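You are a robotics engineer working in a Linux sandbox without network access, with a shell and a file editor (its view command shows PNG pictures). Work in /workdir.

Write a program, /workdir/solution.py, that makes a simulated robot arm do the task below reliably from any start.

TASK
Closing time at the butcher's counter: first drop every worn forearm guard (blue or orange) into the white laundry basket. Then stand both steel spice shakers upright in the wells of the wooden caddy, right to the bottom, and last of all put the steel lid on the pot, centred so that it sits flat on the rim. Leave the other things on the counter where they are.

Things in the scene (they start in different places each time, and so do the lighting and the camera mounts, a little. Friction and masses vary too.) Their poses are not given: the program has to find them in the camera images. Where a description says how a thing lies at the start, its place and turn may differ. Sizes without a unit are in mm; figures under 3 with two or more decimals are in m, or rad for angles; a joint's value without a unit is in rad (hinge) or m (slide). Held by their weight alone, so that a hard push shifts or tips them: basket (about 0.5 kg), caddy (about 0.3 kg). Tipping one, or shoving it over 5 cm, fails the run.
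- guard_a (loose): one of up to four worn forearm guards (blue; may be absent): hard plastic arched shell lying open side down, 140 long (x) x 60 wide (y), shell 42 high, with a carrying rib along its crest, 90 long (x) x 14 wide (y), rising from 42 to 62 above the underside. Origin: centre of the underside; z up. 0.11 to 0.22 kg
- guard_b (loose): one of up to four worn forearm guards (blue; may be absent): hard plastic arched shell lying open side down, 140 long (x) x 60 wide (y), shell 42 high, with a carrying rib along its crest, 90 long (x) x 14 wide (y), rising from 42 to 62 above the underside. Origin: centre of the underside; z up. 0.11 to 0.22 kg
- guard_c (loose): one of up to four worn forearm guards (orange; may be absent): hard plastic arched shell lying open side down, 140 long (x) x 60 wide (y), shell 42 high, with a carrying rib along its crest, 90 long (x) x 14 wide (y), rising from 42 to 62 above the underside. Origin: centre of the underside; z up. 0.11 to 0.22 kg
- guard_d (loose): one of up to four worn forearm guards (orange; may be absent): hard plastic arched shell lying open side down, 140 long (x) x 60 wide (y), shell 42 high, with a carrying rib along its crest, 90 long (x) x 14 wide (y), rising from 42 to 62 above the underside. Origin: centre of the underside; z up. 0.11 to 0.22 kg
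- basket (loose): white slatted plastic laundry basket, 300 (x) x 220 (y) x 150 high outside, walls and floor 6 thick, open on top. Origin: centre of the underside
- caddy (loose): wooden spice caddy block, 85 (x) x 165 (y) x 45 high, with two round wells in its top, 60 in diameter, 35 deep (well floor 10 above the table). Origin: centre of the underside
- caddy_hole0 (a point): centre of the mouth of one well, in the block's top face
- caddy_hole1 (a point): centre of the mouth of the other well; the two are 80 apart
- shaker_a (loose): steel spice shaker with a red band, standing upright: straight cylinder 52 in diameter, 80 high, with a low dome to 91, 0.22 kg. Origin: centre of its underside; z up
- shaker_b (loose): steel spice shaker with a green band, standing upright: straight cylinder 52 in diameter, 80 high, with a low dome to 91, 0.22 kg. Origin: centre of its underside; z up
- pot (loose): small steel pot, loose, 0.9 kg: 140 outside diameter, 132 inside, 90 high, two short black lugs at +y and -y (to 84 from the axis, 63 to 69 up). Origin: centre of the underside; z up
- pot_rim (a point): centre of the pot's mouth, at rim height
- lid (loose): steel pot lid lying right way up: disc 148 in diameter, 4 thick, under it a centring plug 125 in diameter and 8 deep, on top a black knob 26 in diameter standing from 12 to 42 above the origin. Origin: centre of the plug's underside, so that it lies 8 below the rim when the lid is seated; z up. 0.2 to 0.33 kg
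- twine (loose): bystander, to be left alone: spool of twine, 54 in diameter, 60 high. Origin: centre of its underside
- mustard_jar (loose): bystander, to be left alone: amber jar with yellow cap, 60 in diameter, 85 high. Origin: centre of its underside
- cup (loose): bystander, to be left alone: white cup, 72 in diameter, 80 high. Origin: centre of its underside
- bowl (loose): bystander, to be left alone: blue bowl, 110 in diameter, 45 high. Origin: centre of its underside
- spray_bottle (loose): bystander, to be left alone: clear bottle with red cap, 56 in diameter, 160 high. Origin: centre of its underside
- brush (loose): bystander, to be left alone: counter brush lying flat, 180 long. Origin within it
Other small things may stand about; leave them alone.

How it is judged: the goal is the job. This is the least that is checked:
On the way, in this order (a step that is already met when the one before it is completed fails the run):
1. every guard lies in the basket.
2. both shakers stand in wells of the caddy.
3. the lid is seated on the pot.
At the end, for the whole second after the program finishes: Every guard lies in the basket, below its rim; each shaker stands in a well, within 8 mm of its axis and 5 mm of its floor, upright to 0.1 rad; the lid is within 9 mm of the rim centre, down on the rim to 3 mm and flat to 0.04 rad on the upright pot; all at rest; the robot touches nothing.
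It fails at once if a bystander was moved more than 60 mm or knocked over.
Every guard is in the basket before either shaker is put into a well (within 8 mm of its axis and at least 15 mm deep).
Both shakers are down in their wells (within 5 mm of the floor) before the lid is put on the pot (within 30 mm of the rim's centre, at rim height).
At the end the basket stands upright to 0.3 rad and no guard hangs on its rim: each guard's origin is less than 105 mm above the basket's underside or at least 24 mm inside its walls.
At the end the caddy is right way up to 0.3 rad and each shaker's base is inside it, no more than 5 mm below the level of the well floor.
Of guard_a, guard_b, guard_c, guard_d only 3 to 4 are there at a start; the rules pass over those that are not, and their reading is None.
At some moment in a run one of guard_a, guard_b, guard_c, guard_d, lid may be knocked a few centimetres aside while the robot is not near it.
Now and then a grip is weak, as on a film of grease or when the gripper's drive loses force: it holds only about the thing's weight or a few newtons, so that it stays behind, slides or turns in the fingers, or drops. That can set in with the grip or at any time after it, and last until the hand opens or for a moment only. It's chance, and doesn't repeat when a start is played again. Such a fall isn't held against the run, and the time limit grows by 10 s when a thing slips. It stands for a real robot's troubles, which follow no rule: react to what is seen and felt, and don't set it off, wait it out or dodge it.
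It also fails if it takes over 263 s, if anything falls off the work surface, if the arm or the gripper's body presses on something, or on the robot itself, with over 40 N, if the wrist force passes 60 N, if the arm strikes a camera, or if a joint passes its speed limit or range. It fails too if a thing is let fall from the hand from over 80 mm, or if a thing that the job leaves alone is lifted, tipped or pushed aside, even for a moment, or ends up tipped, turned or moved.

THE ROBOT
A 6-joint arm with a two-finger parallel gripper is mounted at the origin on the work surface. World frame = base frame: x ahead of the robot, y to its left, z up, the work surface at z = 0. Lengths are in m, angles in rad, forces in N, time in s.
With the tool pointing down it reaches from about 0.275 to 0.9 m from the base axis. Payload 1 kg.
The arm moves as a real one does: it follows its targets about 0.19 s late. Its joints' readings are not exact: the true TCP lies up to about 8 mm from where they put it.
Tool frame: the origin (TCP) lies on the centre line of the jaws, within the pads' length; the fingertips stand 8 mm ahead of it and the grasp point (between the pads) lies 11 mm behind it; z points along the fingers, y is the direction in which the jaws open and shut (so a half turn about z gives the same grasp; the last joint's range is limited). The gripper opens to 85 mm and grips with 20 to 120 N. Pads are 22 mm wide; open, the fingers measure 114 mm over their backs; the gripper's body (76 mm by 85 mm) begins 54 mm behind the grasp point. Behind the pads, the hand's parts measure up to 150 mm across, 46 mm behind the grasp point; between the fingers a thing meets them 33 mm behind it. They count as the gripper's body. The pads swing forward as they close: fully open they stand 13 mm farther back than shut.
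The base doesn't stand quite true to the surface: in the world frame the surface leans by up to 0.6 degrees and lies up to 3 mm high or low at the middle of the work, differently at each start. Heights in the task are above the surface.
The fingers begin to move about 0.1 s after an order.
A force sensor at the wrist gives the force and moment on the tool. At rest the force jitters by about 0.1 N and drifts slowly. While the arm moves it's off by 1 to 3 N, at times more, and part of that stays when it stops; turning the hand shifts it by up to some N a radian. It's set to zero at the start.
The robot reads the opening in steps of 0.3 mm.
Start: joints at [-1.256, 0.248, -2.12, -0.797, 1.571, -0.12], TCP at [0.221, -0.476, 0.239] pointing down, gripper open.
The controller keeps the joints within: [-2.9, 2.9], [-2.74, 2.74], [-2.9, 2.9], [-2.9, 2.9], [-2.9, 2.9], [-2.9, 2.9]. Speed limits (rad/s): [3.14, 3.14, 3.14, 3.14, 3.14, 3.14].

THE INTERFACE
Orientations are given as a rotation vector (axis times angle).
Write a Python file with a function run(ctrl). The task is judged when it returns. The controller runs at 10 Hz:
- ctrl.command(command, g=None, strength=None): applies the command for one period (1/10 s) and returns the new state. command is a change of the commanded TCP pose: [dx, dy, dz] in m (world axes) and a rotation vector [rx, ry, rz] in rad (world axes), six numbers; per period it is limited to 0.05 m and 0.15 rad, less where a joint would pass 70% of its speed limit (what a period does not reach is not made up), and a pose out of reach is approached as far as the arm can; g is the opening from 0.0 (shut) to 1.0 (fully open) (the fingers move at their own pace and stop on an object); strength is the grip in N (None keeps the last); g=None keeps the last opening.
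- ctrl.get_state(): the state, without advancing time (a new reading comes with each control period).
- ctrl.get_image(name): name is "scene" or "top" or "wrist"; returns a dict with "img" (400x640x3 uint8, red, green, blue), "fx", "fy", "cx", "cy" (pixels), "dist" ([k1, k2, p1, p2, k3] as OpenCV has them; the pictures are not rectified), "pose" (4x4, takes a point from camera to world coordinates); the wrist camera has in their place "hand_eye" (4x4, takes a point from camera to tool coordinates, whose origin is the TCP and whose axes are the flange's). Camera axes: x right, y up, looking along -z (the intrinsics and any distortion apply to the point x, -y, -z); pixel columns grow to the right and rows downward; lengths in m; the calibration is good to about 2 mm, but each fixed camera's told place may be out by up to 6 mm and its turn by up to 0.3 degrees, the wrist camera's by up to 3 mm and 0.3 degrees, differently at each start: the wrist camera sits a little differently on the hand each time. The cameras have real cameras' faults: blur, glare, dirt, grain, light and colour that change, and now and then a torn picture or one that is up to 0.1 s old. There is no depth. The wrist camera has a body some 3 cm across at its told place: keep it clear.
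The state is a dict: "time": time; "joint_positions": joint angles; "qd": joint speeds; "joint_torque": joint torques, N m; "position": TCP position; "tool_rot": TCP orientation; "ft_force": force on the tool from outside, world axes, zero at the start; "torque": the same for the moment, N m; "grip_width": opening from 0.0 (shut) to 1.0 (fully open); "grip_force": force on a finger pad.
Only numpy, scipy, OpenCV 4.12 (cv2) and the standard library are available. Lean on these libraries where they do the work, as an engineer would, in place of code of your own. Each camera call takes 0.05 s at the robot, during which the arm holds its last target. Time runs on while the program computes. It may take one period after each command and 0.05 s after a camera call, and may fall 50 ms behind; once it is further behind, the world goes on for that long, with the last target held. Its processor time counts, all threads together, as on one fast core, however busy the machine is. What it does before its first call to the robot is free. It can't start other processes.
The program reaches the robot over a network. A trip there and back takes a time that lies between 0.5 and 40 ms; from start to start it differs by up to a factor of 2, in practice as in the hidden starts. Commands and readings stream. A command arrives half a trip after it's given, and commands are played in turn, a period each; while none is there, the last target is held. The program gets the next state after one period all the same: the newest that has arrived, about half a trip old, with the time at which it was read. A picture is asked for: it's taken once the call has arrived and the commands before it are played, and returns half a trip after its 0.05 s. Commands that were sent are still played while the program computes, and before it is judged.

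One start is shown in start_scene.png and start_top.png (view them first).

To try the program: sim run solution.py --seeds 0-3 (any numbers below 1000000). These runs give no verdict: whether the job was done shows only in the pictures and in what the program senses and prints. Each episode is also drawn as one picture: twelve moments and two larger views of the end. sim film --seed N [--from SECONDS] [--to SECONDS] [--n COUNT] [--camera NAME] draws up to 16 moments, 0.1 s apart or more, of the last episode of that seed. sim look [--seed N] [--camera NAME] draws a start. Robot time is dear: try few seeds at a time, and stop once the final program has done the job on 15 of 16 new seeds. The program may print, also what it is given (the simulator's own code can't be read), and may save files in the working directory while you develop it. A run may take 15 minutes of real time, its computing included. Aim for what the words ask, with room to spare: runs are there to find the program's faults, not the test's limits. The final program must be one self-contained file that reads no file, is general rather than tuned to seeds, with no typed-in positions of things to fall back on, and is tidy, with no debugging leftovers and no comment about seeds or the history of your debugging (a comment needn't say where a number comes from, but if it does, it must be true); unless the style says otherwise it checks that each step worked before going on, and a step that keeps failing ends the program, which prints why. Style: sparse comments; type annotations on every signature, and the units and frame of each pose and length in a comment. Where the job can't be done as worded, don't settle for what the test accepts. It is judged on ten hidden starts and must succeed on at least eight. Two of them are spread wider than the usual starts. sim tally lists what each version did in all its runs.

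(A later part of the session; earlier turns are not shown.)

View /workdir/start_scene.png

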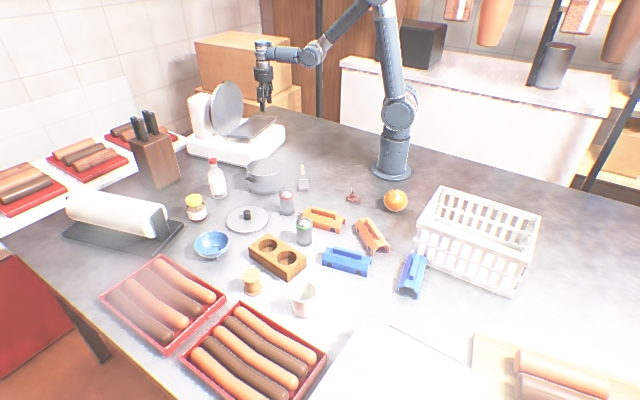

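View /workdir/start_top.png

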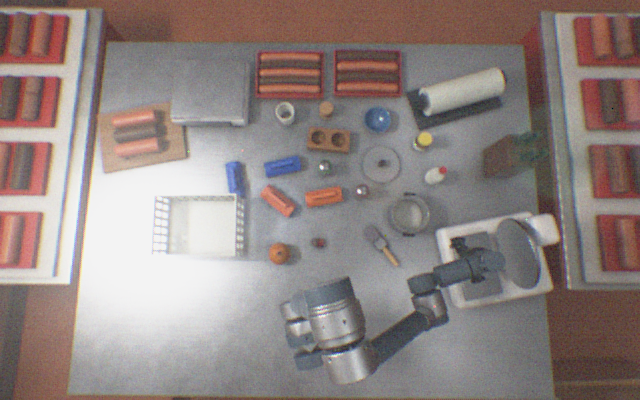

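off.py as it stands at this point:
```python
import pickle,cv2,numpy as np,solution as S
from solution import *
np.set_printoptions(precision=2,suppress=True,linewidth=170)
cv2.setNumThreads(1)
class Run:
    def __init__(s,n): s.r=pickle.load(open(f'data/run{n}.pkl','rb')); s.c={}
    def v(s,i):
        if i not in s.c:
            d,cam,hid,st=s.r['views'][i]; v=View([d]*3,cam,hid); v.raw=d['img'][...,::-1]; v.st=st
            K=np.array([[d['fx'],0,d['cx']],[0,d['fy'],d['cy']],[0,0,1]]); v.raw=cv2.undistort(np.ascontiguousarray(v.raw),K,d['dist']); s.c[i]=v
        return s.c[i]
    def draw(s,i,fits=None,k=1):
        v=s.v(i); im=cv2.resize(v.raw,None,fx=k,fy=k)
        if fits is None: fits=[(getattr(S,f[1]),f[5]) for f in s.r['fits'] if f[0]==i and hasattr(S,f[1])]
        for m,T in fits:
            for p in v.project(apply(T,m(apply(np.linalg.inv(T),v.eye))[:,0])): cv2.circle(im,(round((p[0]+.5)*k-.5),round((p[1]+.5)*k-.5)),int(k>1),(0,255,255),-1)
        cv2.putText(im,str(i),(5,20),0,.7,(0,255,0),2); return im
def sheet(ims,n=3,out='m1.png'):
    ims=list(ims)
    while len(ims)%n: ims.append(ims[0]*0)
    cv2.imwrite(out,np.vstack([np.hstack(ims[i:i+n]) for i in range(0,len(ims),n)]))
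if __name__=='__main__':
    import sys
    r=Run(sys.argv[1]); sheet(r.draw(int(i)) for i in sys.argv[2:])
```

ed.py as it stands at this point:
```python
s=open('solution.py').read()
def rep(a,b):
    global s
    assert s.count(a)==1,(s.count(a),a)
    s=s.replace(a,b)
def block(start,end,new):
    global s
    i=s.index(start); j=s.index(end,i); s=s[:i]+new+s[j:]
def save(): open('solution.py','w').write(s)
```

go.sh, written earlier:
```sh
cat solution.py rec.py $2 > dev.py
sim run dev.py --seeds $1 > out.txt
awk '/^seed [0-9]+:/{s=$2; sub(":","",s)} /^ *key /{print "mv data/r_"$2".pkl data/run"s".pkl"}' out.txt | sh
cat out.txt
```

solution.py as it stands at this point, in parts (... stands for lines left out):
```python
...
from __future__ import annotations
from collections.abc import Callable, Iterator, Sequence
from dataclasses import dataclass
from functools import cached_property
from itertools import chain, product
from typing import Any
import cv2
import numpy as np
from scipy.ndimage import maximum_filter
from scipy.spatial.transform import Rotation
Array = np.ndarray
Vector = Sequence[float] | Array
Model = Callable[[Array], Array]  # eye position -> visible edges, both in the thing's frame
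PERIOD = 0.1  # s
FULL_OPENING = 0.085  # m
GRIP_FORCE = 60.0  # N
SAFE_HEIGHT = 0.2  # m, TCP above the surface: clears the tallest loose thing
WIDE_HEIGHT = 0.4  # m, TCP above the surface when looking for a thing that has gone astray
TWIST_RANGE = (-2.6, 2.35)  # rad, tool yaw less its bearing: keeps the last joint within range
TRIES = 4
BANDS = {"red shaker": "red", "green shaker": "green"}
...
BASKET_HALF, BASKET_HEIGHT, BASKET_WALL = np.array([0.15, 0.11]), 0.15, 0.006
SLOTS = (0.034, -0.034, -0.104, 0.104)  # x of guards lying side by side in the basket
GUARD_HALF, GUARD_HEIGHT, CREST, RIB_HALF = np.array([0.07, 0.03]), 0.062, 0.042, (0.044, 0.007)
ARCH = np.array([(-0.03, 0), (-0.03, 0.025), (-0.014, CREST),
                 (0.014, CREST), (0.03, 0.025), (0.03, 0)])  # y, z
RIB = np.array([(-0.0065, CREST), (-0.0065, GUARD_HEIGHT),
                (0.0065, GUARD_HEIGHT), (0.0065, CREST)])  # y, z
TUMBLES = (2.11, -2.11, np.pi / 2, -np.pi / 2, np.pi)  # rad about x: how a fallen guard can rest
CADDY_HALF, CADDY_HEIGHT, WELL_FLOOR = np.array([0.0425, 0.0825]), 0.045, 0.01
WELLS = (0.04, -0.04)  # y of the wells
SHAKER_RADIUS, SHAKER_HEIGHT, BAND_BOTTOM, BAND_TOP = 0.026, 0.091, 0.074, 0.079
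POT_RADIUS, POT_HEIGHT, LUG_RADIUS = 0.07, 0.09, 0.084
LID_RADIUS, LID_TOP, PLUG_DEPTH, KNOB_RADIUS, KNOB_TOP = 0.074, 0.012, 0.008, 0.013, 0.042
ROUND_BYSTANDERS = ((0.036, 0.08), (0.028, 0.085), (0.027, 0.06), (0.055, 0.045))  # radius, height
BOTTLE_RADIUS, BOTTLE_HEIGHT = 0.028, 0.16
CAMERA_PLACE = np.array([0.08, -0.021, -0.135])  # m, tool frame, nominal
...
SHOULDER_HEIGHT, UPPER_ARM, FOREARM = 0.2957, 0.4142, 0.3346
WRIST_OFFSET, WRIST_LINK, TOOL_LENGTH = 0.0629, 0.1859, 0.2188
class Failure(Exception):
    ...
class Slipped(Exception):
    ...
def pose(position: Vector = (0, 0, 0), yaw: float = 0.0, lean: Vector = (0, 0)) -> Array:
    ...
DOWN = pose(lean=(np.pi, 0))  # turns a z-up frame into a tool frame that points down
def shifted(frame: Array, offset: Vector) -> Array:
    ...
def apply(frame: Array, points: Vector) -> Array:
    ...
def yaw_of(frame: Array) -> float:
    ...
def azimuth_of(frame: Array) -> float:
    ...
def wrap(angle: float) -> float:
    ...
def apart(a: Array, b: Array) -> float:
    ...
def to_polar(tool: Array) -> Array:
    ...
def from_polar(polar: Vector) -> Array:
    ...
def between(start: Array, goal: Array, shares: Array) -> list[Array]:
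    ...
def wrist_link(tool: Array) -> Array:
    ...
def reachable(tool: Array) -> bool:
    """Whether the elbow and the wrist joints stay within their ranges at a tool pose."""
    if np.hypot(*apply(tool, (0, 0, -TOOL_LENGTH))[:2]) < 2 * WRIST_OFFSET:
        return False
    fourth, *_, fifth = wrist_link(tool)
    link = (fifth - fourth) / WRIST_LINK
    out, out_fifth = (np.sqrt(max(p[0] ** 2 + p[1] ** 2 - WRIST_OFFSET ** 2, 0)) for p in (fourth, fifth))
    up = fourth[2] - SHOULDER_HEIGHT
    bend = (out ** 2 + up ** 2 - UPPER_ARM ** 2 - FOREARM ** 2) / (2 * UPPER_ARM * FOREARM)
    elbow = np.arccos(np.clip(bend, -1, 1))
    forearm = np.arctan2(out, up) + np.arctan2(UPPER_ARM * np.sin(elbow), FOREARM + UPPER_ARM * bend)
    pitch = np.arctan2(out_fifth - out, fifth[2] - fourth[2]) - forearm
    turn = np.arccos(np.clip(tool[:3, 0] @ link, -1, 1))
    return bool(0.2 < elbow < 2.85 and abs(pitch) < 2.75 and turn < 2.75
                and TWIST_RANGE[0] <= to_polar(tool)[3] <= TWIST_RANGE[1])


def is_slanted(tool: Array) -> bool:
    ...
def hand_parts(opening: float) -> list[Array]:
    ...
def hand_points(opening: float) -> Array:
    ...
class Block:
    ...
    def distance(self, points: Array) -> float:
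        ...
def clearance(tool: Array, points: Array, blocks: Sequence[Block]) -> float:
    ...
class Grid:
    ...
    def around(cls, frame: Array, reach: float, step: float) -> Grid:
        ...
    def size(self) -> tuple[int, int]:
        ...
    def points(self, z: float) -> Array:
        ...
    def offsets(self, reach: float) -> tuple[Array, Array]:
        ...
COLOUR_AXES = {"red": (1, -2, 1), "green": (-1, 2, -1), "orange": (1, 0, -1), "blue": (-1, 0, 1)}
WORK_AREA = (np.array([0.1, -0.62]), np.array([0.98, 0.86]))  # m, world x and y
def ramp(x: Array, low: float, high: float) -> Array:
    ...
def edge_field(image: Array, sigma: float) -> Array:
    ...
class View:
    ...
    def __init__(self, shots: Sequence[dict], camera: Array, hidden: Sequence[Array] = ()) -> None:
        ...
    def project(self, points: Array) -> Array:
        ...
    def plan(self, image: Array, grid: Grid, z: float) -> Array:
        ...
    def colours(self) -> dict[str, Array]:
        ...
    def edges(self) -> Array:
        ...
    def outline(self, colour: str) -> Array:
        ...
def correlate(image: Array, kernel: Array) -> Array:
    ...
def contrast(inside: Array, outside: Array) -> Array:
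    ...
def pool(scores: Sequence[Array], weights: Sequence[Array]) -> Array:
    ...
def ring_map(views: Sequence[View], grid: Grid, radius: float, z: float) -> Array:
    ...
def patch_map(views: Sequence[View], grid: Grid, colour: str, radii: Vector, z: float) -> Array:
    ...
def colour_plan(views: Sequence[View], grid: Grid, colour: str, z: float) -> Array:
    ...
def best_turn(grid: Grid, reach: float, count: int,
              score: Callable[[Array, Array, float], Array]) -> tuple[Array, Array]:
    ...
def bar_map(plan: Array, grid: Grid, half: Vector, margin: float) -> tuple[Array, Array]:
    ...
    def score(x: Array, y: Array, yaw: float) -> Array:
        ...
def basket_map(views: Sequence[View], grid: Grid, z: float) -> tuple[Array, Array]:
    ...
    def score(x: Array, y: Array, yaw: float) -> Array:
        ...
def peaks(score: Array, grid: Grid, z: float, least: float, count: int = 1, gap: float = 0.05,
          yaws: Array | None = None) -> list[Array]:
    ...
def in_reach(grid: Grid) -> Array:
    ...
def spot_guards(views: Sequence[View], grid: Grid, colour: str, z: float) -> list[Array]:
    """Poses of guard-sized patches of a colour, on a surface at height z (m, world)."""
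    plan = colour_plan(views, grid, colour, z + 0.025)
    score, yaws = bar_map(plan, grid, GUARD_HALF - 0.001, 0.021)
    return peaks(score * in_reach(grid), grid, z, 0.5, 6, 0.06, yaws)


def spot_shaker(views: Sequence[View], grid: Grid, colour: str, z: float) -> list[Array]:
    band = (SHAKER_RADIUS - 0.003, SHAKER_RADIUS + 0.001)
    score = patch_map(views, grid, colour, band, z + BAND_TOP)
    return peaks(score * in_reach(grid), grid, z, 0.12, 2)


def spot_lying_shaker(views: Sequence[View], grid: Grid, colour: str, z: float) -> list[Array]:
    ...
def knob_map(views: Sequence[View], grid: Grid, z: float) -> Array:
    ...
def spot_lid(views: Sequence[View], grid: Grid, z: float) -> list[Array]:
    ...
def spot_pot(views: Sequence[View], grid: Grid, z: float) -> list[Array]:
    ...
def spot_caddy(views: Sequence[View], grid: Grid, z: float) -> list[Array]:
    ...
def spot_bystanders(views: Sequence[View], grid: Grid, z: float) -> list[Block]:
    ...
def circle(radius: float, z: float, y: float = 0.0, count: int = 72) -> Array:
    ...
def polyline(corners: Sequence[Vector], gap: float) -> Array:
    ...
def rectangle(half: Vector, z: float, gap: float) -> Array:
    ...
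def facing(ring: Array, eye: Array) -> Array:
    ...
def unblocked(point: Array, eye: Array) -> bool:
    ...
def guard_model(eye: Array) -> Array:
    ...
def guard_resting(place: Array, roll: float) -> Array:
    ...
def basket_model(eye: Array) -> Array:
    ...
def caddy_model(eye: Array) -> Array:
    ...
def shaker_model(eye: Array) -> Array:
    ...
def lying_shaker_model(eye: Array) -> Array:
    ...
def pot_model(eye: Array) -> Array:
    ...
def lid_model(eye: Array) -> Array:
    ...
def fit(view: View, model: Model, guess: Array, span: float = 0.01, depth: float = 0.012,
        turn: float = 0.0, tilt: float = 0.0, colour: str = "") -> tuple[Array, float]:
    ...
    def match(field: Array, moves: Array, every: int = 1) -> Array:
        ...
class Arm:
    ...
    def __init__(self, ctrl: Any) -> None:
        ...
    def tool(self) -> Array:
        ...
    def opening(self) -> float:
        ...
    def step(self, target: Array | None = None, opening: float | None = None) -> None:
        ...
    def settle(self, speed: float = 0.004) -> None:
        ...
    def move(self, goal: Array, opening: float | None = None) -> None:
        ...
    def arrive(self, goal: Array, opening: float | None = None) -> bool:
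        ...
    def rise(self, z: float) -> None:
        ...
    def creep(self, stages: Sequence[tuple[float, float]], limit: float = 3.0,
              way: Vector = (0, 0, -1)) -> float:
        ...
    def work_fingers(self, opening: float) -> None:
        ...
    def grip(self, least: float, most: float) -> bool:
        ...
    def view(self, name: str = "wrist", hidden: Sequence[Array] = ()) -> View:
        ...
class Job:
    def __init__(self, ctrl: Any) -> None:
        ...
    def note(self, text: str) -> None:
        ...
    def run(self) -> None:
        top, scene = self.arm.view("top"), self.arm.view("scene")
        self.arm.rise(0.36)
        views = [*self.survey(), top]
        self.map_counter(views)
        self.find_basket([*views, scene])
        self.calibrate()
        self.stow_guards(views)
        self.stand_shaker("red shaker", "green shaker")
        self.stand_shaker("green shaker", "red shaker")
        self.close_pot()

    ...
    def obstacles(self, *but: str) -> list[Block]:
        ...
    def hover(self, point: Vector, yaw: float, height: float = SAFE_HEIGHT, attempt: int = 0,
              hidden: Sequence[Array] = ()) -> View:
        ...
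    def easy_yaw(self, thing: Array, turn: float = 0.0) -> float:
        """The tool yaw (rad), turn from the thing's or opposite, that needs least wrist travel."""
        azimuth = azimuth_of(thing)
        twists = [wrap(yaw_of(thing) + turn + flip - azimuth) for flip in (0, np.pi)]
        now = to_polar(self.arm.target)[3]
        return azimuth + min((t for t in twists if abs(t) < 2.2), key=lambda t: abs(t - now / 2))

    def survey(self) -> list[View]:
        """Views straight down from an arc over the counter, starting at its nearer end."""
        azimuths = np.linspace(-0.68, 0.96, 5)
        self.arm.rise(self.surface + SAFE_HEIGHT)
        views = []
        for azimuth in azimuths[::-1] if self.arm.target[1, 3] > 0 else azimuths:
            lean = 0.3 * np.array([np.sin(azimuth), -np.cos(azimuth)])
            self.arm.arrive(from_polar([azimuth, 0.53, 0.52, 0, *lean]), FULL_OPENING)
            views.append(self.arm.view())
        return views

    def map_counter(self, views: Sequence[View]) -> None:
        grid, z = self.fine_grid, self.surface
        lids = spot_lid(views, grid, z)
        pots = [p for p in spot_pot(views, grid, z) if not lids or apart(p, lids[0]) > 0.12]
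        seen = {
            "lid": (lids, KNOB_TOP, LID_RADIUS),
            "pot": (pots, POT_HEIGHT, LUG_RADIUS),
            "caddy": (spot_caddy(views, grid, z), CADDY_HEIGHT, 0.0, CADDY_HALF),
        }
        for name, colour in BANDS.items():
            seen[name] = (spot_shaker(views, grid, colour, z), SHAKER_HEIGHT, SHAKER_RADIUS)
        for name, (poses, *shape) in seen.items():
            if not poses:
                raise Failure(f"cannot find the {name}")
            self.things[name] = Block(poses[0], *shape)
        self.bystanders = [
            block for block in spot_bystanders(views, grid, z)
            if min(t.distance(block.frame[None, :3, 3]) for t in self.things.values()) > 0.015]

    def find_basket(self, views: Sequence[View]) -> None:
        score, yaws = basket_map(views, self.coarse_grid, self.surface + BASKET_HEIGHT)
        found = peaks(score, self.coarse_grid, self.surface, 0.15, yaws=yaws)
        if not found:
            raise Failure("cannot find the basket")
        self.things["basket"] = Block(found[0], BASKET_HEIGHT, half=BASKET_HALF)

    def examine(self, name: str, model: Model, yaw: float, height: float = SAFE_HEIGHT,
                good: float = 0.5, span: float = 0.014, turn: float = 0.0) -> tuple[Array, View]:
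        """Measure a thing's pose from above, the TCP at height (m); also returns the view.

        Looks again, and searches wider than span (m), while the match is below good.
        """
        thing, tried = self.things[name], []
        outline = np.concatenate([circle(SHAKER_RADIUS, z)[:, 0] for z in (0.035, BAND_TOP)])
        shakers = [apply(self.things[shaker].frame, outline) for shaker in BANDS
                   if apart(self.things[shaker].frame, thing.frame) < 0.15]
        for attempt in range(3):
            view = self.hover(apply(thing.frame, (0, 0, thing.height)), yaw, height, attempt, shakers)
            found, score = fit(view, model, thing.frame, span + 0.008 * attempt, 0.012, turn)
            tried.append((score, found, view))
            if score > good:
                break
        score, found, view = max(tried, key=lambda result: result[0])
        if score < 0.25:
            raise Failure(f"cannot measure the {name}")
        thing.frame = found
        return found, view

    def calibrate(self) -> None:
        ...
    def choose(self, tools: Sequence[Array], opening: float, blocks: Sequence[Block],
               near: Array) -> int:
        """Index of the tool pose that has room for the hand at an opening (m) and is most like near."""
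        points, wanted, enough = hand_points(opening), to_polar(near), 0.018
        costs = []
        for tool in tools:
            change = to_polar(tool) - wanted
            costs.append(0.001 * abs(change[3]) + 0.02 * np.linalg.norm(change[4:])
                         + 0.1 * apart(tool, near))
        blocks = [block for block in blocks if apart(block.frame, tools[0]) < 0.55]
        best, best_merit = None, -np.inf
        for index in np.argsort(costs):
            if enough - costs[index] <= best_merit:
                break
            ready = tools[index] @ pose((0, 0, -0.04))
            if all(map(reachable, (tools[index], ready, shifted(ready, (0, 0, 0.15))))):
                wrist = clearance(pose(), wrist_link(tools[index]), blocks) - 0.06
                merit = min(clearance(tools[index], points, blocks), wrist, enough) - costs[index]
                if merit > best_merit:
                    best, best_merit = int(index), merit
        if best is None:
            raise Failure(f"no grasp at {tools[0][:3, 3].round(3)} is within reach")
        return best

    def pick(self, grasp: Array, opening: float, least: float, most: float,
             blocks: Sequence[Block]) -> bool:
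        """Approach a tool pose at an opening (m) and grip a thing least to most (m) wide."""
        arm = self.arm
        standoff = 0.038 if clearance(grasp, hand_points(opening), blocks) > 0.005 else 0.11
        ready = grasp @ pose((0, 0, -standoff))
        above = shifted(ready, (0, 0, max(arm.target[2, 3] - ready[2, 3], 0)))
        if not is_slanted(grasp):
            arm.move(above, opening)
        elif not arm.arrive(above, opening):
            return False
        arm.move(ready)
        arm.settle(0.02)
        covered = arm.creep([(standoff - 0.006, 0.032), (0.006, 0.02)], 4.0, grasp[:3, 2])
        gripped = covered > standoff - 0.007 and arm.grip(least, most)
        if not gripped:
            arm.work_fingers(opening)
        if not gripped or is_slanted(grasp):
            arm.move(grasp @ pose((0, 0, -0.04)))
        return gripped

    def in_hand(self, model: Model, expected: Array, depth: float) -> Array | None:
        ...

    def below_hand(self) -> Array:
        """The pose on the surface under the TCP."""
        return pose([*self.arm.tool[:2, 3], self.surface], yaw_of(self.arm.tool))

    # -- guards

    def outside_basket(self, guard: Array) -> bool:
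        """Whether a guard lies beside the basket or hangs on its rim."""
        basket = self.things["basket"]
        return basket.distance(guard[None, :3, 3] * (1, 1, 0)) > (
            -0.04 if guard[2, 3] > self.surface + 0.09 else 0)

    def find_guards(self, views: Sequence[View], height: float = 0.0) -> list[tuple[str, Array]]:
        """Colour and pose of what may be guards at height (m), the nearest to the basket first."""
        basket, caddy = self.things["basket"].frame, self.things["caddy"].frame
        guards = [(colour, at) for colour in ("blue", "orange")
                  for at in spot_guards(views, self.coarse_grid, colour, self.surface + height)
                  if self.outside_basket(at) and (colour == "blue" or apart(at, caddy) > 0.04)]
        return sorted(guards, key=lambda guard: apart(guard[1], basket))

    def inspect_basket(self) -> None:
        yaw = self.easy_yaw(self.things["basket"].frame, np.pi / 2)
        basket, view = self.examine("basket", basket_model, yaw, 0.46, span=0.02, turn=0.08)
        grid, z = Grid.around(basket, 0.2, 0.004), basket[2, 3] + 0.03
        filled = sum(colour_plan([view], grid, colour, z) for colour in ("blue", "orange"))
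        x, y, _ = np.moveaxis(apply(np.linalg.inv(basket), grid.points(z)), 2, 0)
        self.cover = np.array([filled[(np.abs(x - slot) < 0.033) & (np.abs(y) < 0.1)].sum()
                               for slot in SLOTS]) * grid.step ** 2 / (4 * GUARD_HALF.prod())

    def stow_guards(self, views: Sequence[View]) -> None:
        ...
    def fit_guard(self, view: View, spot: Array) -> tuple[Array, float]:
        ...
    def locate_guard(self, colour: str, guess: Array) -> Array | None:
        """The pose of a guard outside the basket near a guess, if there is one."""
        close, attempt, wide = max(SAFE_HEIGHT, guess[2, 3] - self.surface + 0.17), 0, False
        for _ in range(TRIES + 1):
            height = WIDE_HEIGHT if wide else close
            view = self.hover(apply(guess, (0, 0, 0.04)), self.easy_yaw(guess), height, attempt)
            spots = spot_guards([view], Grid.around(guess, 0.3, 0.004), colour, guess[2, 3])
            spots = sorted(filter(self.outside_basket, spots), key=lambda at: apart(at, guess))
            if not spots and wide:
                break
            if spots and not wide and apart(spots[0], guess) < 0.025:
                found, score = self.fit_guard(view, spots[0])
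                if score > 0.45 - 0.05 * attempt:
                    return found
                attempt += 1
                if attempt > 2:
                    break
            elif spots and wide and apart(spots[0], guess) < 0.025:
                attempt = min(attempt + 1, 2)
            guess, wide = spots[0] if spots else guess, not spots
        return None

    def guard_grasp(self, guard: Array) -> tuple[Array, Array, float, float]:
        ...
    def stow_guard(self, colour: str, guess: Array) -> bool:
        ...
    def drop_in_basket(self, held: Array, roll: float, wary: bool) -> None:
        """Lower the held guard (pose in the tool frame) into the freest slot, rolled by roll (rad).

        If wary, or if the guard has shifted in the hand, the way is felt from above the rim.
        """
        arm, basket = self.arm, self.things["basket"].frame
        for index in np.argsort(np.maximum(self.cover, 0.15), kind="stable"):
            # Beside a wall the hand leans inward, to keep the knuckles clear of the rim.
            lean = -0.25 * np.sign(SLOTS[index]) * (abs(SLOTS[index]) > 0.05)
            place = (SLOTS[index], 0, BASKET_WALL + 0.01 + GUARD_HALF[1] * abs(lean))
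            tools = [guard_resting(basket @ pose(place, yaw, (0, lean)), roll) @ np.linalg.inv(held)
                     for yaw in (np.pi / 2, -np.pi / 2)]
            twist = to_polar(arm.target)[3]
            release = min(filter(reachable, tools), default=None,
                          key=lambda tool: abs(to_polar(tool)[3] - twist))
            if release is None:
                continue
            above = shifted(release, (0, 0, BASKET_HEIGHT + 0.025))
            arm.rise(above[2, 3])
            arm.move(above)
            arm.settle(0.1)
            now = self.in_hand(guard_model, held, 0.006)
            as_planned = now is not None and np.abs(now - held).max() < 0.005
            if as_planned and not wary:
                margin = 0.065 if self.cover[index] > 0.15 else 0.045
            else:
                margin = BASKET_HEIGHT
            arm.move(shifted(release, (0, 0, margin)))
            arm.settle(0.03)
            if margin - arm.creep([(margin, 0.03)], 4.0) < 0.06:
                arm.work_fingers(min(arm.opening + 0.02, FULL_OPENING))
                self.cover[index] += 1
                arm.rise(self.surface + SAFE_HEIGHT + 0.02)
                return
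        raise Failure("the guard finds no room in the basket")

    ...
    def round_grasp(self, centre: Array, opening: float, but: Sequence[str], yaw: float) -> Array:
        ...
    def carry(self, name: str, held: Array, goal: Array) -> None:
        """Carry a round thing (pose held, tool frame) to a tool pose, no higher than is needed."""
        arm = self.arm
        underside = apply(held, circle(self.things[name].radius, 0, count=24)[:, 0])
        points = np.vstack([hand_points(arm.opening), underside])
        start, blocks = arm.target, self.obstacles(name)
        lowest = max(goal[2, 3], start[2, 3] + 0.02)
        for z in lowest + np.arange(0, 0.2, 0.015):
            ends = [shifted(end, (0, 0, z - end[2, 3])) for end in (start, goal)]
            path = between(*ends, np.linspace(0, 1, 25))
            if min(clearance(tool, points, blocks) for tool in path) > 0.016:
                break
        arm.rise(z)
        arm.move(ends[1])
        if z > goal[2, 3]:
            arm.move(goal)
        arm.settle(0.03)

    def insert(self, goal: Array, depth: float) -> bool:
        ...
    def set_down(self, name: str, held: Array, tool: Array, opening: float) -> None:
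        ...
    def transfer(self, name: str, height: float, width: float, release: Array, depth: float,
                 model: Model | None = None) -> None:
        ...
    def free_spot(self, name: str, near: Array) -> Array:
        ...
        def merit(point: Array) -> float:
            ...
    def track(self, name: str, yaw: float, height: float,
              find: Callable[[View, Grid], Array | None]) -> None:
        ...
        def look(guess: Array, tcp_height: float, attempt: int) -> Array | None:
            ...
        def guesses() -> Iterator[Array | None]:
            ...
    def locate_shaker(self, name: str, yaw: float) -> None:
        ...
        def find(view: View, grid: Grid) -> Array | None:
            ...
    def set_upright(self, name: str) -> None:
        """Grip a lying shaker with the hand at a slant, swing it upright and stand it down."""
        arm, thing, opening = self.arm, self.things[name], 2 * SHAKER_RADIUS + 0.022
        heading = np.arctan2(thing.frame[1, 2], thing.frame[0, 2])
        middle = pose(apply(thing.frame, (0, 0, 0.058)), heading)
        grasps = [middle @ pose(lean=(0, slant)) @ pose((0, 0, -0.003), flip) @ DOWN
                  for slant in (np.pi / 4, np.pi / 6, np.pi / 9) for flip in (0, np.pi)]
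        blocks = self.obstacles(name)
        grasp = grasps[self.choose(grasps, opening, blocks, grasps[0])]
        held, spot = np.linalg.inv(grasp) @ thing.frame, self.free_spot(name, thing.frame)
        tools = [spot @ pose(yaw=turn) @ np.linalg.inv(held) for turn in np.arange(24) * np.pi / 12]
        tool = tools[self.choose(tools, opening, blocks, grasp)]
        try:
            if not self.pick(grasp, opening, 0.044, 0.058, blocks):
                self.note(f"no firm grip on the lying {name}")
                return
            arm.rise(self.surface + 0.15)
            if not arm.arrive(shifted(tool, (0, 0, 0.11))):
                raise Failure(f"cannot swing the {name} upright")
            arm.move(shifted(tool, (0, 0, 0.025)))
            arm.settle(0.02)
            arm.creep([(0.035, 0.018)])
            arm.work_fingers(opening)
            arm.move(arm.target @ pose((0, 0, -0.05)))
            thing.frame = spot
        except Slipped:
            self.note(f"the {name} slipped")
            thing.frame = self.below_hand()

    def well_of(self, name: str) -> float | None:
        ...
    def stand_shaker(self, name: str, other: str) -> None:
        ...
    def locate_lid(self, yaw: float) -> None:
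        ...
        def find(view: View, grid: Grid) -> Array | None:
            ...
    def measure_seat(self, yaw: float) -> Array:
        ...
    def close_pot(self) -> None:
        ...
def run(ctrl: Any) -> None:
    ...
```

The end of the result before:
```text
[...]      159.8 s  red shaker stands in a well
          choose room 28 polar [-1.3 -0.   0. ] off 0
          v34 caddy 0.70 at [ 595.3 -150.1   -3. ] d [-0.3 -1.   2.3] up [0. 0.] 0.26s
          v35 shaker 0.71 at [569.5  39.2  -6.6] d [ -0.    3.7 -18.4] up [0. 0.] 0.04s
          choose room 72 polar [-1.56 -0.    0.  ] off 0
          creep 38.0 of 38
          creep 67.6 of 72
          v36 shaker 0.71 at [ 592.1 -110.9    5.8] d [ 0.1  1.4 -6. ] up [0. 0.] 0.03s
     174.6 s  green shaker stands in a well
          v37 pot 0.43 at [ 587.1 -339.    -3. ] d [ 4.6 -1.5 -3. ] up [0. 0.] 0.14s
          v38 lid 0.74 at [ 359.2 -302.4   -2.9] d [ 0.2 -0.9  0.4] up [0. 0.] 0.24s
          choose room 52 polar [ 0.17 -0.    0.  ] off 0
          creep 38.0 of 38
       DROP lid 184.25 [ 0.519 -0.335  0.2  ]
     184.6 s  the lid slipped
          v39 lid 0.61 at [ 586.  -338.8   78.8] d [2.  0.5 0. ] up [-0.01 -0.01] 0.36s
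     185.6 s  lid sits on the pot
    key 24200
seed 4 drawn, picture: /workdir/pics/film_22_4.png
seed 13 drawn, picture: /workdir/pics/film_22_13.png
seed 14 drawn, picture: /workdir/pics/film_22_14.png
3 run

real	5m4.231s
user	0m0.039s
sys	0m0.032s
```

```bash
cd /workdir; python3 - <<'E'
from off import *
def T(s):
    t=pose(s['position']);t[:3,:3]=Rotation.from_rotvec(s['tool_rot']).as_matrix(); return t
for k in (1,3,4,5,13,14):
    R=Run(k); z=np.array([wrist_link(T(s))[[0,3],2] for s,_,_ in R.r['states']]); print(k,z.min(0)*1e3,z[-1]*1e3)
    vs=[R.v(i) for i in (2,3,4,5,6,0)]; g=Grid(*WORK_AREA,.004)
    for c in ('blue','orange'):
        sc,y=bar_map(colour_plan(vs,g,c,.02),g,GUARD_HALF-.001,.021); sc=sc*in_reach(g)
        print('  ',c,[(tuple(p[:2,3].round(2).tolist()),round(float(sc[tuple(np.round((p[:2,3]-g.low)/g.step).astype(int)[::-1])]),2)) for p in peaks(sc,g,0,.35,6,.06)])
E
```

```text
1 [127.41 221.48] [441.37 441.32]
   blue [((0.49, -0.13), 0.94), ((0.61, 0.11), 0.92), ((0.43, -0.12), 0.44), ((0.55, -0.14), 0.42), ((0.67, 0.13), 0.42), ((0.56, 0.08), 0.42)]
   orange [((0.49, 0.16), 0.91), ((0.48, 0.1), 0.44), ((0.5, 0.22), 0.44), ((0.64, -0.19), 0.39)]
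3 [ 50.14 175.05] [443.31 443.2 ]
   blue [((0.53, 0.14), 0.86), ((0.52, 0.08), 0.41), ((0.54, 0.2), 0.39)]
   orange [((0.62, 0.32), 0.94), ((0.42, -0.11), 0.94), ((0.68, 0.34), 0.46), ((0.43, -0.17), 0.42), ((0.4, -0.05), 0.42), ((0.57, 0.29), 0.41)]
4 [164.97 133.97] [443.23 443.02]
   blue [((0.7, 0.05), 0.94), ((0.66, 0.1), 0.43), ((0.73, 0.0), 0.42)]
   orange [((0.54, 0.17), 0.94), ((0.6, 0.38), 0.93), ((0.57, -0.13), 0.45), ((0.64, 0.34), 0.43), ((0.58, 0.21), 0.42), ((0.5, 0.12), 0.41)]
5 [ 57.47 172.17] [441.32 441.2 ]
   blue [((0.44, 0.11), 0.91), ((0.6, 0.34), 0.8), ((0.39, 0.16), 0.4), ((0.48, 0.07), 0.39), ((0.57, 0.28), 0.37)]
   orange [((0.46, -0.08), 0.97), ((0.61, 0.14), 0.95), ((0.52, -0.07), 0.44), ((0.4, -0.1), 0.44), ((0.67, 0.15), 0.43), ((0.55, 0.13), 0.42)]
13 [ 42.47 133.94] [ 42.47 133.94]
   blue [((0.4, 0.22), 0.84), ((0.42, 0.07), 0.81), ((0.46, 0.23), 0.42), ((0.44, 0.02), 0.36)]
   orange [((0.6, 0.26), 0.75), ((0.23, 0.16), 0.38), ((0.24, 0.1), 0.37), ((0.55, 0.29), 0.36)]
14 [164.85 131.75] [445.13 444.95]
   blue [((0.44, 0.14), 0.87), ((0.69, 0.04), 0.86), ((0.5, 0.13), 0.41), ((0.73, 0.08), 0.39), ((0.66, -0.02), 0.39), ((0.38, 0.15), 0.38)]
   orange [((0.41, -0.16), 0.9), ((0.61, 0.36), 0.84), ((0.22, 0.15), 0.48), ((0.25, 0.1), 0.44), ((0.47, -0.18), 0.4), ((0.35, -0.14), 0.4)]
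```

```bash
cd /workdir; python3 - <<'E'
from ed import *
rep('''    """Whether the elbow and the wrist joints stay within their ranges at a tool pose."""''','''    """Whether the joints stay within their ranges, and the wrist off the surface, at a tool pose."""''')
rep("abs(pitch) < 2.75 and turn < 2.75\n","abs(pitch) < 2.75 and turn < 2.75 and fourth[2] > 0.1\n")
rep("    out, out_fifth = (np.sqrt(max(p[0] ** 2 + p[1] ** 2 - WRIST_OFFSET ** 2, 0)) for p in (fourth, fifth))\n",
"    out, out_fifth = (np.sqrt(max(p[:2] @ p[:2] - WRIST_OFFSET ** 2, 0)) for p in (fourth, fifth))\n")
rep("grid, z, 0.5, 6, 0.06, yaws)","grid, z, 0.55, 6, 0.07, yaws)")
rep('''            if enough - costs[index] <= best_merit:''','''            if worth(1.0) - costs[index] <= best_merit:''')
rep("merit = min(clearance(tools[index], points, blocks), wrist, enough) - costs[index]","merit = worth(min(clearance(tools[index], points, blocks), wrist)) - costs[index]")
rep('''        points, wanted, enough = hand_points(opening), to_polar(near), 0.018
        costs = []
''','''        def worth(room: float) -> float:
            return 2 * min(room, 0.008) + 0.3 * min(room, 0.02)

        points, wanted, costs = hand_points(opening), to_polar(near), []
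''')
rep('''        if not is_slanted(grasp):
            arm.move(above, opening)
        elif not arm.arrive(above, opening):
            return False
        arm.move(ready)
        arm.settle(0.02)
''','''        if not (arm.arrive(above, opening) and arm.arrive(ready)):
            return False
''')
rep('''            arm.move(above)
            arm.settle(0.1)
''','''            if not arm.arrive(above):
                continue
''')
rep('''        arm.move(ends[1])
        if z > goal[2, 3]:
            arm.move(goal)
        arm.settle(0.03)
''','''        if not (arm.arrive(ends[1]) and (z == goal[2, 3] or arm.arrive(goal))):
            raise Failure(f"cannot reach the place for the {name}")
''')
rep("        underside = apply(held, circle(self.things[name].radius, 0, count=24)[:, 0])\n",
"        sag = -0.012  # m, in case it slides down in the fingers\n        underside = apply(held, circle(self.things[name].radius, sag, count=24)[:, 0])\n")
rep('''        tool = tools[self.choose(tools, opening, blocks, grasp)]
''','''        lifted = shifted(grasp, (0, 0, 0.13))
        tools = [tool for tool in tools if all(map(
            reachable, between(lifted, shifted(tool, (0, 0, 0.11)), np.linspace(0, 1, 8))))] or tools
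        tool = tools[self.choose(tools, opening, blocks, grasp)]
''')
rep("            arm.rise(self.surface + 0.15)\n","            arm.move(lifted)\n")
block('    def outside_basket(','    def inspect_basket','''    def is_stray(self, colour: str, guard: Array) -> bool:
        """Whether a guard-like patch lies beside the basket or on its rim, and is not the caddy."""
        foot = guard[None, :3, 3] * (1, 1, 0)
        inset = 0.04 if guard[2, 3] > self.surface + 0.09 else 0.0
        return (self.things["basket"].distance(foot) > -inset
                and (colour == "blue" or self.things["caddy"].distance(foot) > 0))

    def find_guards(self, views: Sequence[View], height: float = 0.0) -> list[tuple[str, Array]]:
        """Colour and pose of what may be guards at height (m), the nearest to the basket first."""
        guards = [(colour, at) for colour in ("blue", "orange")
                  for at in spot_guards(views, self.coarse_grid, colour, self.surface + height)
                  if self.is_stray(colour, at)]
        return sorted(guards, key=lambda guard: apart(guard[1], self.things["basket"].frame))

''')
rep('''            spots = sorted(filter(self.outside_basket, spots), key=lambda at: apart(at, guess))
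''','''            spots = sorted((at for at in spots if self.is_stray(colour, at)),
                           key=lambda at: apart(at, guess))
''')
rep('''        views = [*self.survey(), top]
        self.map_counter(views)
        self.find_basket([*views, scene])
''','''        views = [*self.survey(), top]
        try:
            self.map_counter(views, scene)
        except Failure as failure:
            self.note(f"{failure}: looking again")
            views += self.survey(0.45) + self.survey(0.6)
            self.map_counter(views, scene)
''')
rep('''    def survey(self) -> list[View]:
        """Views straight down from an arc over the counter, starting at its nearer end."""''','''    def survey(self, radius: float = 0.53) -> list[View]:
        """Views straight down from an arc of a radius (m) round the base, from its nearer end."""''')
rep("[azimuth, 0.53, 0.52, 0, *lean]","[azimuth, radius, 0.52, 0, *lean]")
rep("def map_counter(self, views: Sequence[View]) -> None:","def map_counter(self, views: Sequence[View], scene: View) -> None:")
rep('''        seen = {
''','''        baskets = spot_basket([*views, scene], self.coarse_grid, z)
        seen = {
            "basket": (baskets, BASKET_HEIGHT, 0.0, BASKET_HALF),
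''')
block('    def find_basket(','    def examine(','')
rep('''def spot_shaker(''','''def spot_basket(views: Sequence[View], grid: Grid, z: float) -> list[Array]:
    score, yaws = basket_map(views, grid, z + BASKET_HEIGHT)
    return peaks(score * in_reach(grid), grid, z, 0.15, yaws=yaws)


def spot_shaker(''')
save()
E
cat > sumr.sh <<'E'
grep -E "^seed [0-9]+:|peaks|slipped|no firm|stopped|does not|looking again|Error|Traceback|line |sits|DROP" out.txt
E
time bash go.sh 15-22 >/dev/null; bash sumr.sh; cp out.txt out15.txt
```

```text
seed 15: ran (138.91 s, 6.1 s of it while the program computed)
  peaks (forces smoothed over 0.04 s; joint_speed as a share of its limit): {'wrist_N': 18.51, 'joint_speed': 0.42}
     137.4 s  lid sits on the pot
seed 16: ran (146.57 s, 7.17 s of it while the program computed)
  peaks (forces smoothed over 0.04 s; joint_speed as a share of its limit): {'wrist_N': 6.63, 'joint_speed': 0.42}
     145.0 s  lid sits on the pot
seed 17: ran (145.27 s, 6.33 s of it while the program computed)
  peaks (forces smoothed over 0.04 s; joint_speed as a share of its limit): {'wrist_N': 7.09, 'joint_speed': 0.46}
     143.8 s  lid sits on the pot
seed 18: ran (138.21 s, 5.99 s of it while the program computed)
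  peaks (forces smoothed over 0.04 s; joint_speed as a share of its limit): {'wrist_N': 8.22, 'joint_speed': 0.42}
     136.7 s  lid sits on the pot
seed 19: ran (129.4 s, 6.17 s of it while the program computed)
  peaks (forces smoothed over 0.04 s; joint_speed as a share of its limit): {'wrist_N': 9.16, 'joint_speed': 0.42}
     127.8 s  lid sits on the pot
seed 20: ran (147.02 s, 6.29 s of it while the program computed)
  peaks (forces smoothed over 0.04 s; joint_speed as a share of its limit): {'wrist_N': 12.54, 'joint_speed': 0.43}
     145.4 s  lid sits on the pot
seed 21: ran (127.12 s, 5.89 s of it while the program computed)
  peaks (forces smoothed over 0.04 s; joint_speed as a share of its limit): {'wrist_N': 8.45, 'joint_speed': 0.42}
     125.6 s  lid sits on the pot
seed 22: ran (175.87 s, 7.17 s of it while the program computed)
  peaks (forces smoothed over 0.04 s; joint_speed as a share of its limit): {'wrist_N': 7.34, 'joint_speed': 0.42}
      45.2 s  the blue guard slipped
     158.2 s  the lid slipped
     174.3 s  lid sits on the pot

real	6m28.960s
user	0m0.060s
sys	0m0.014s
```

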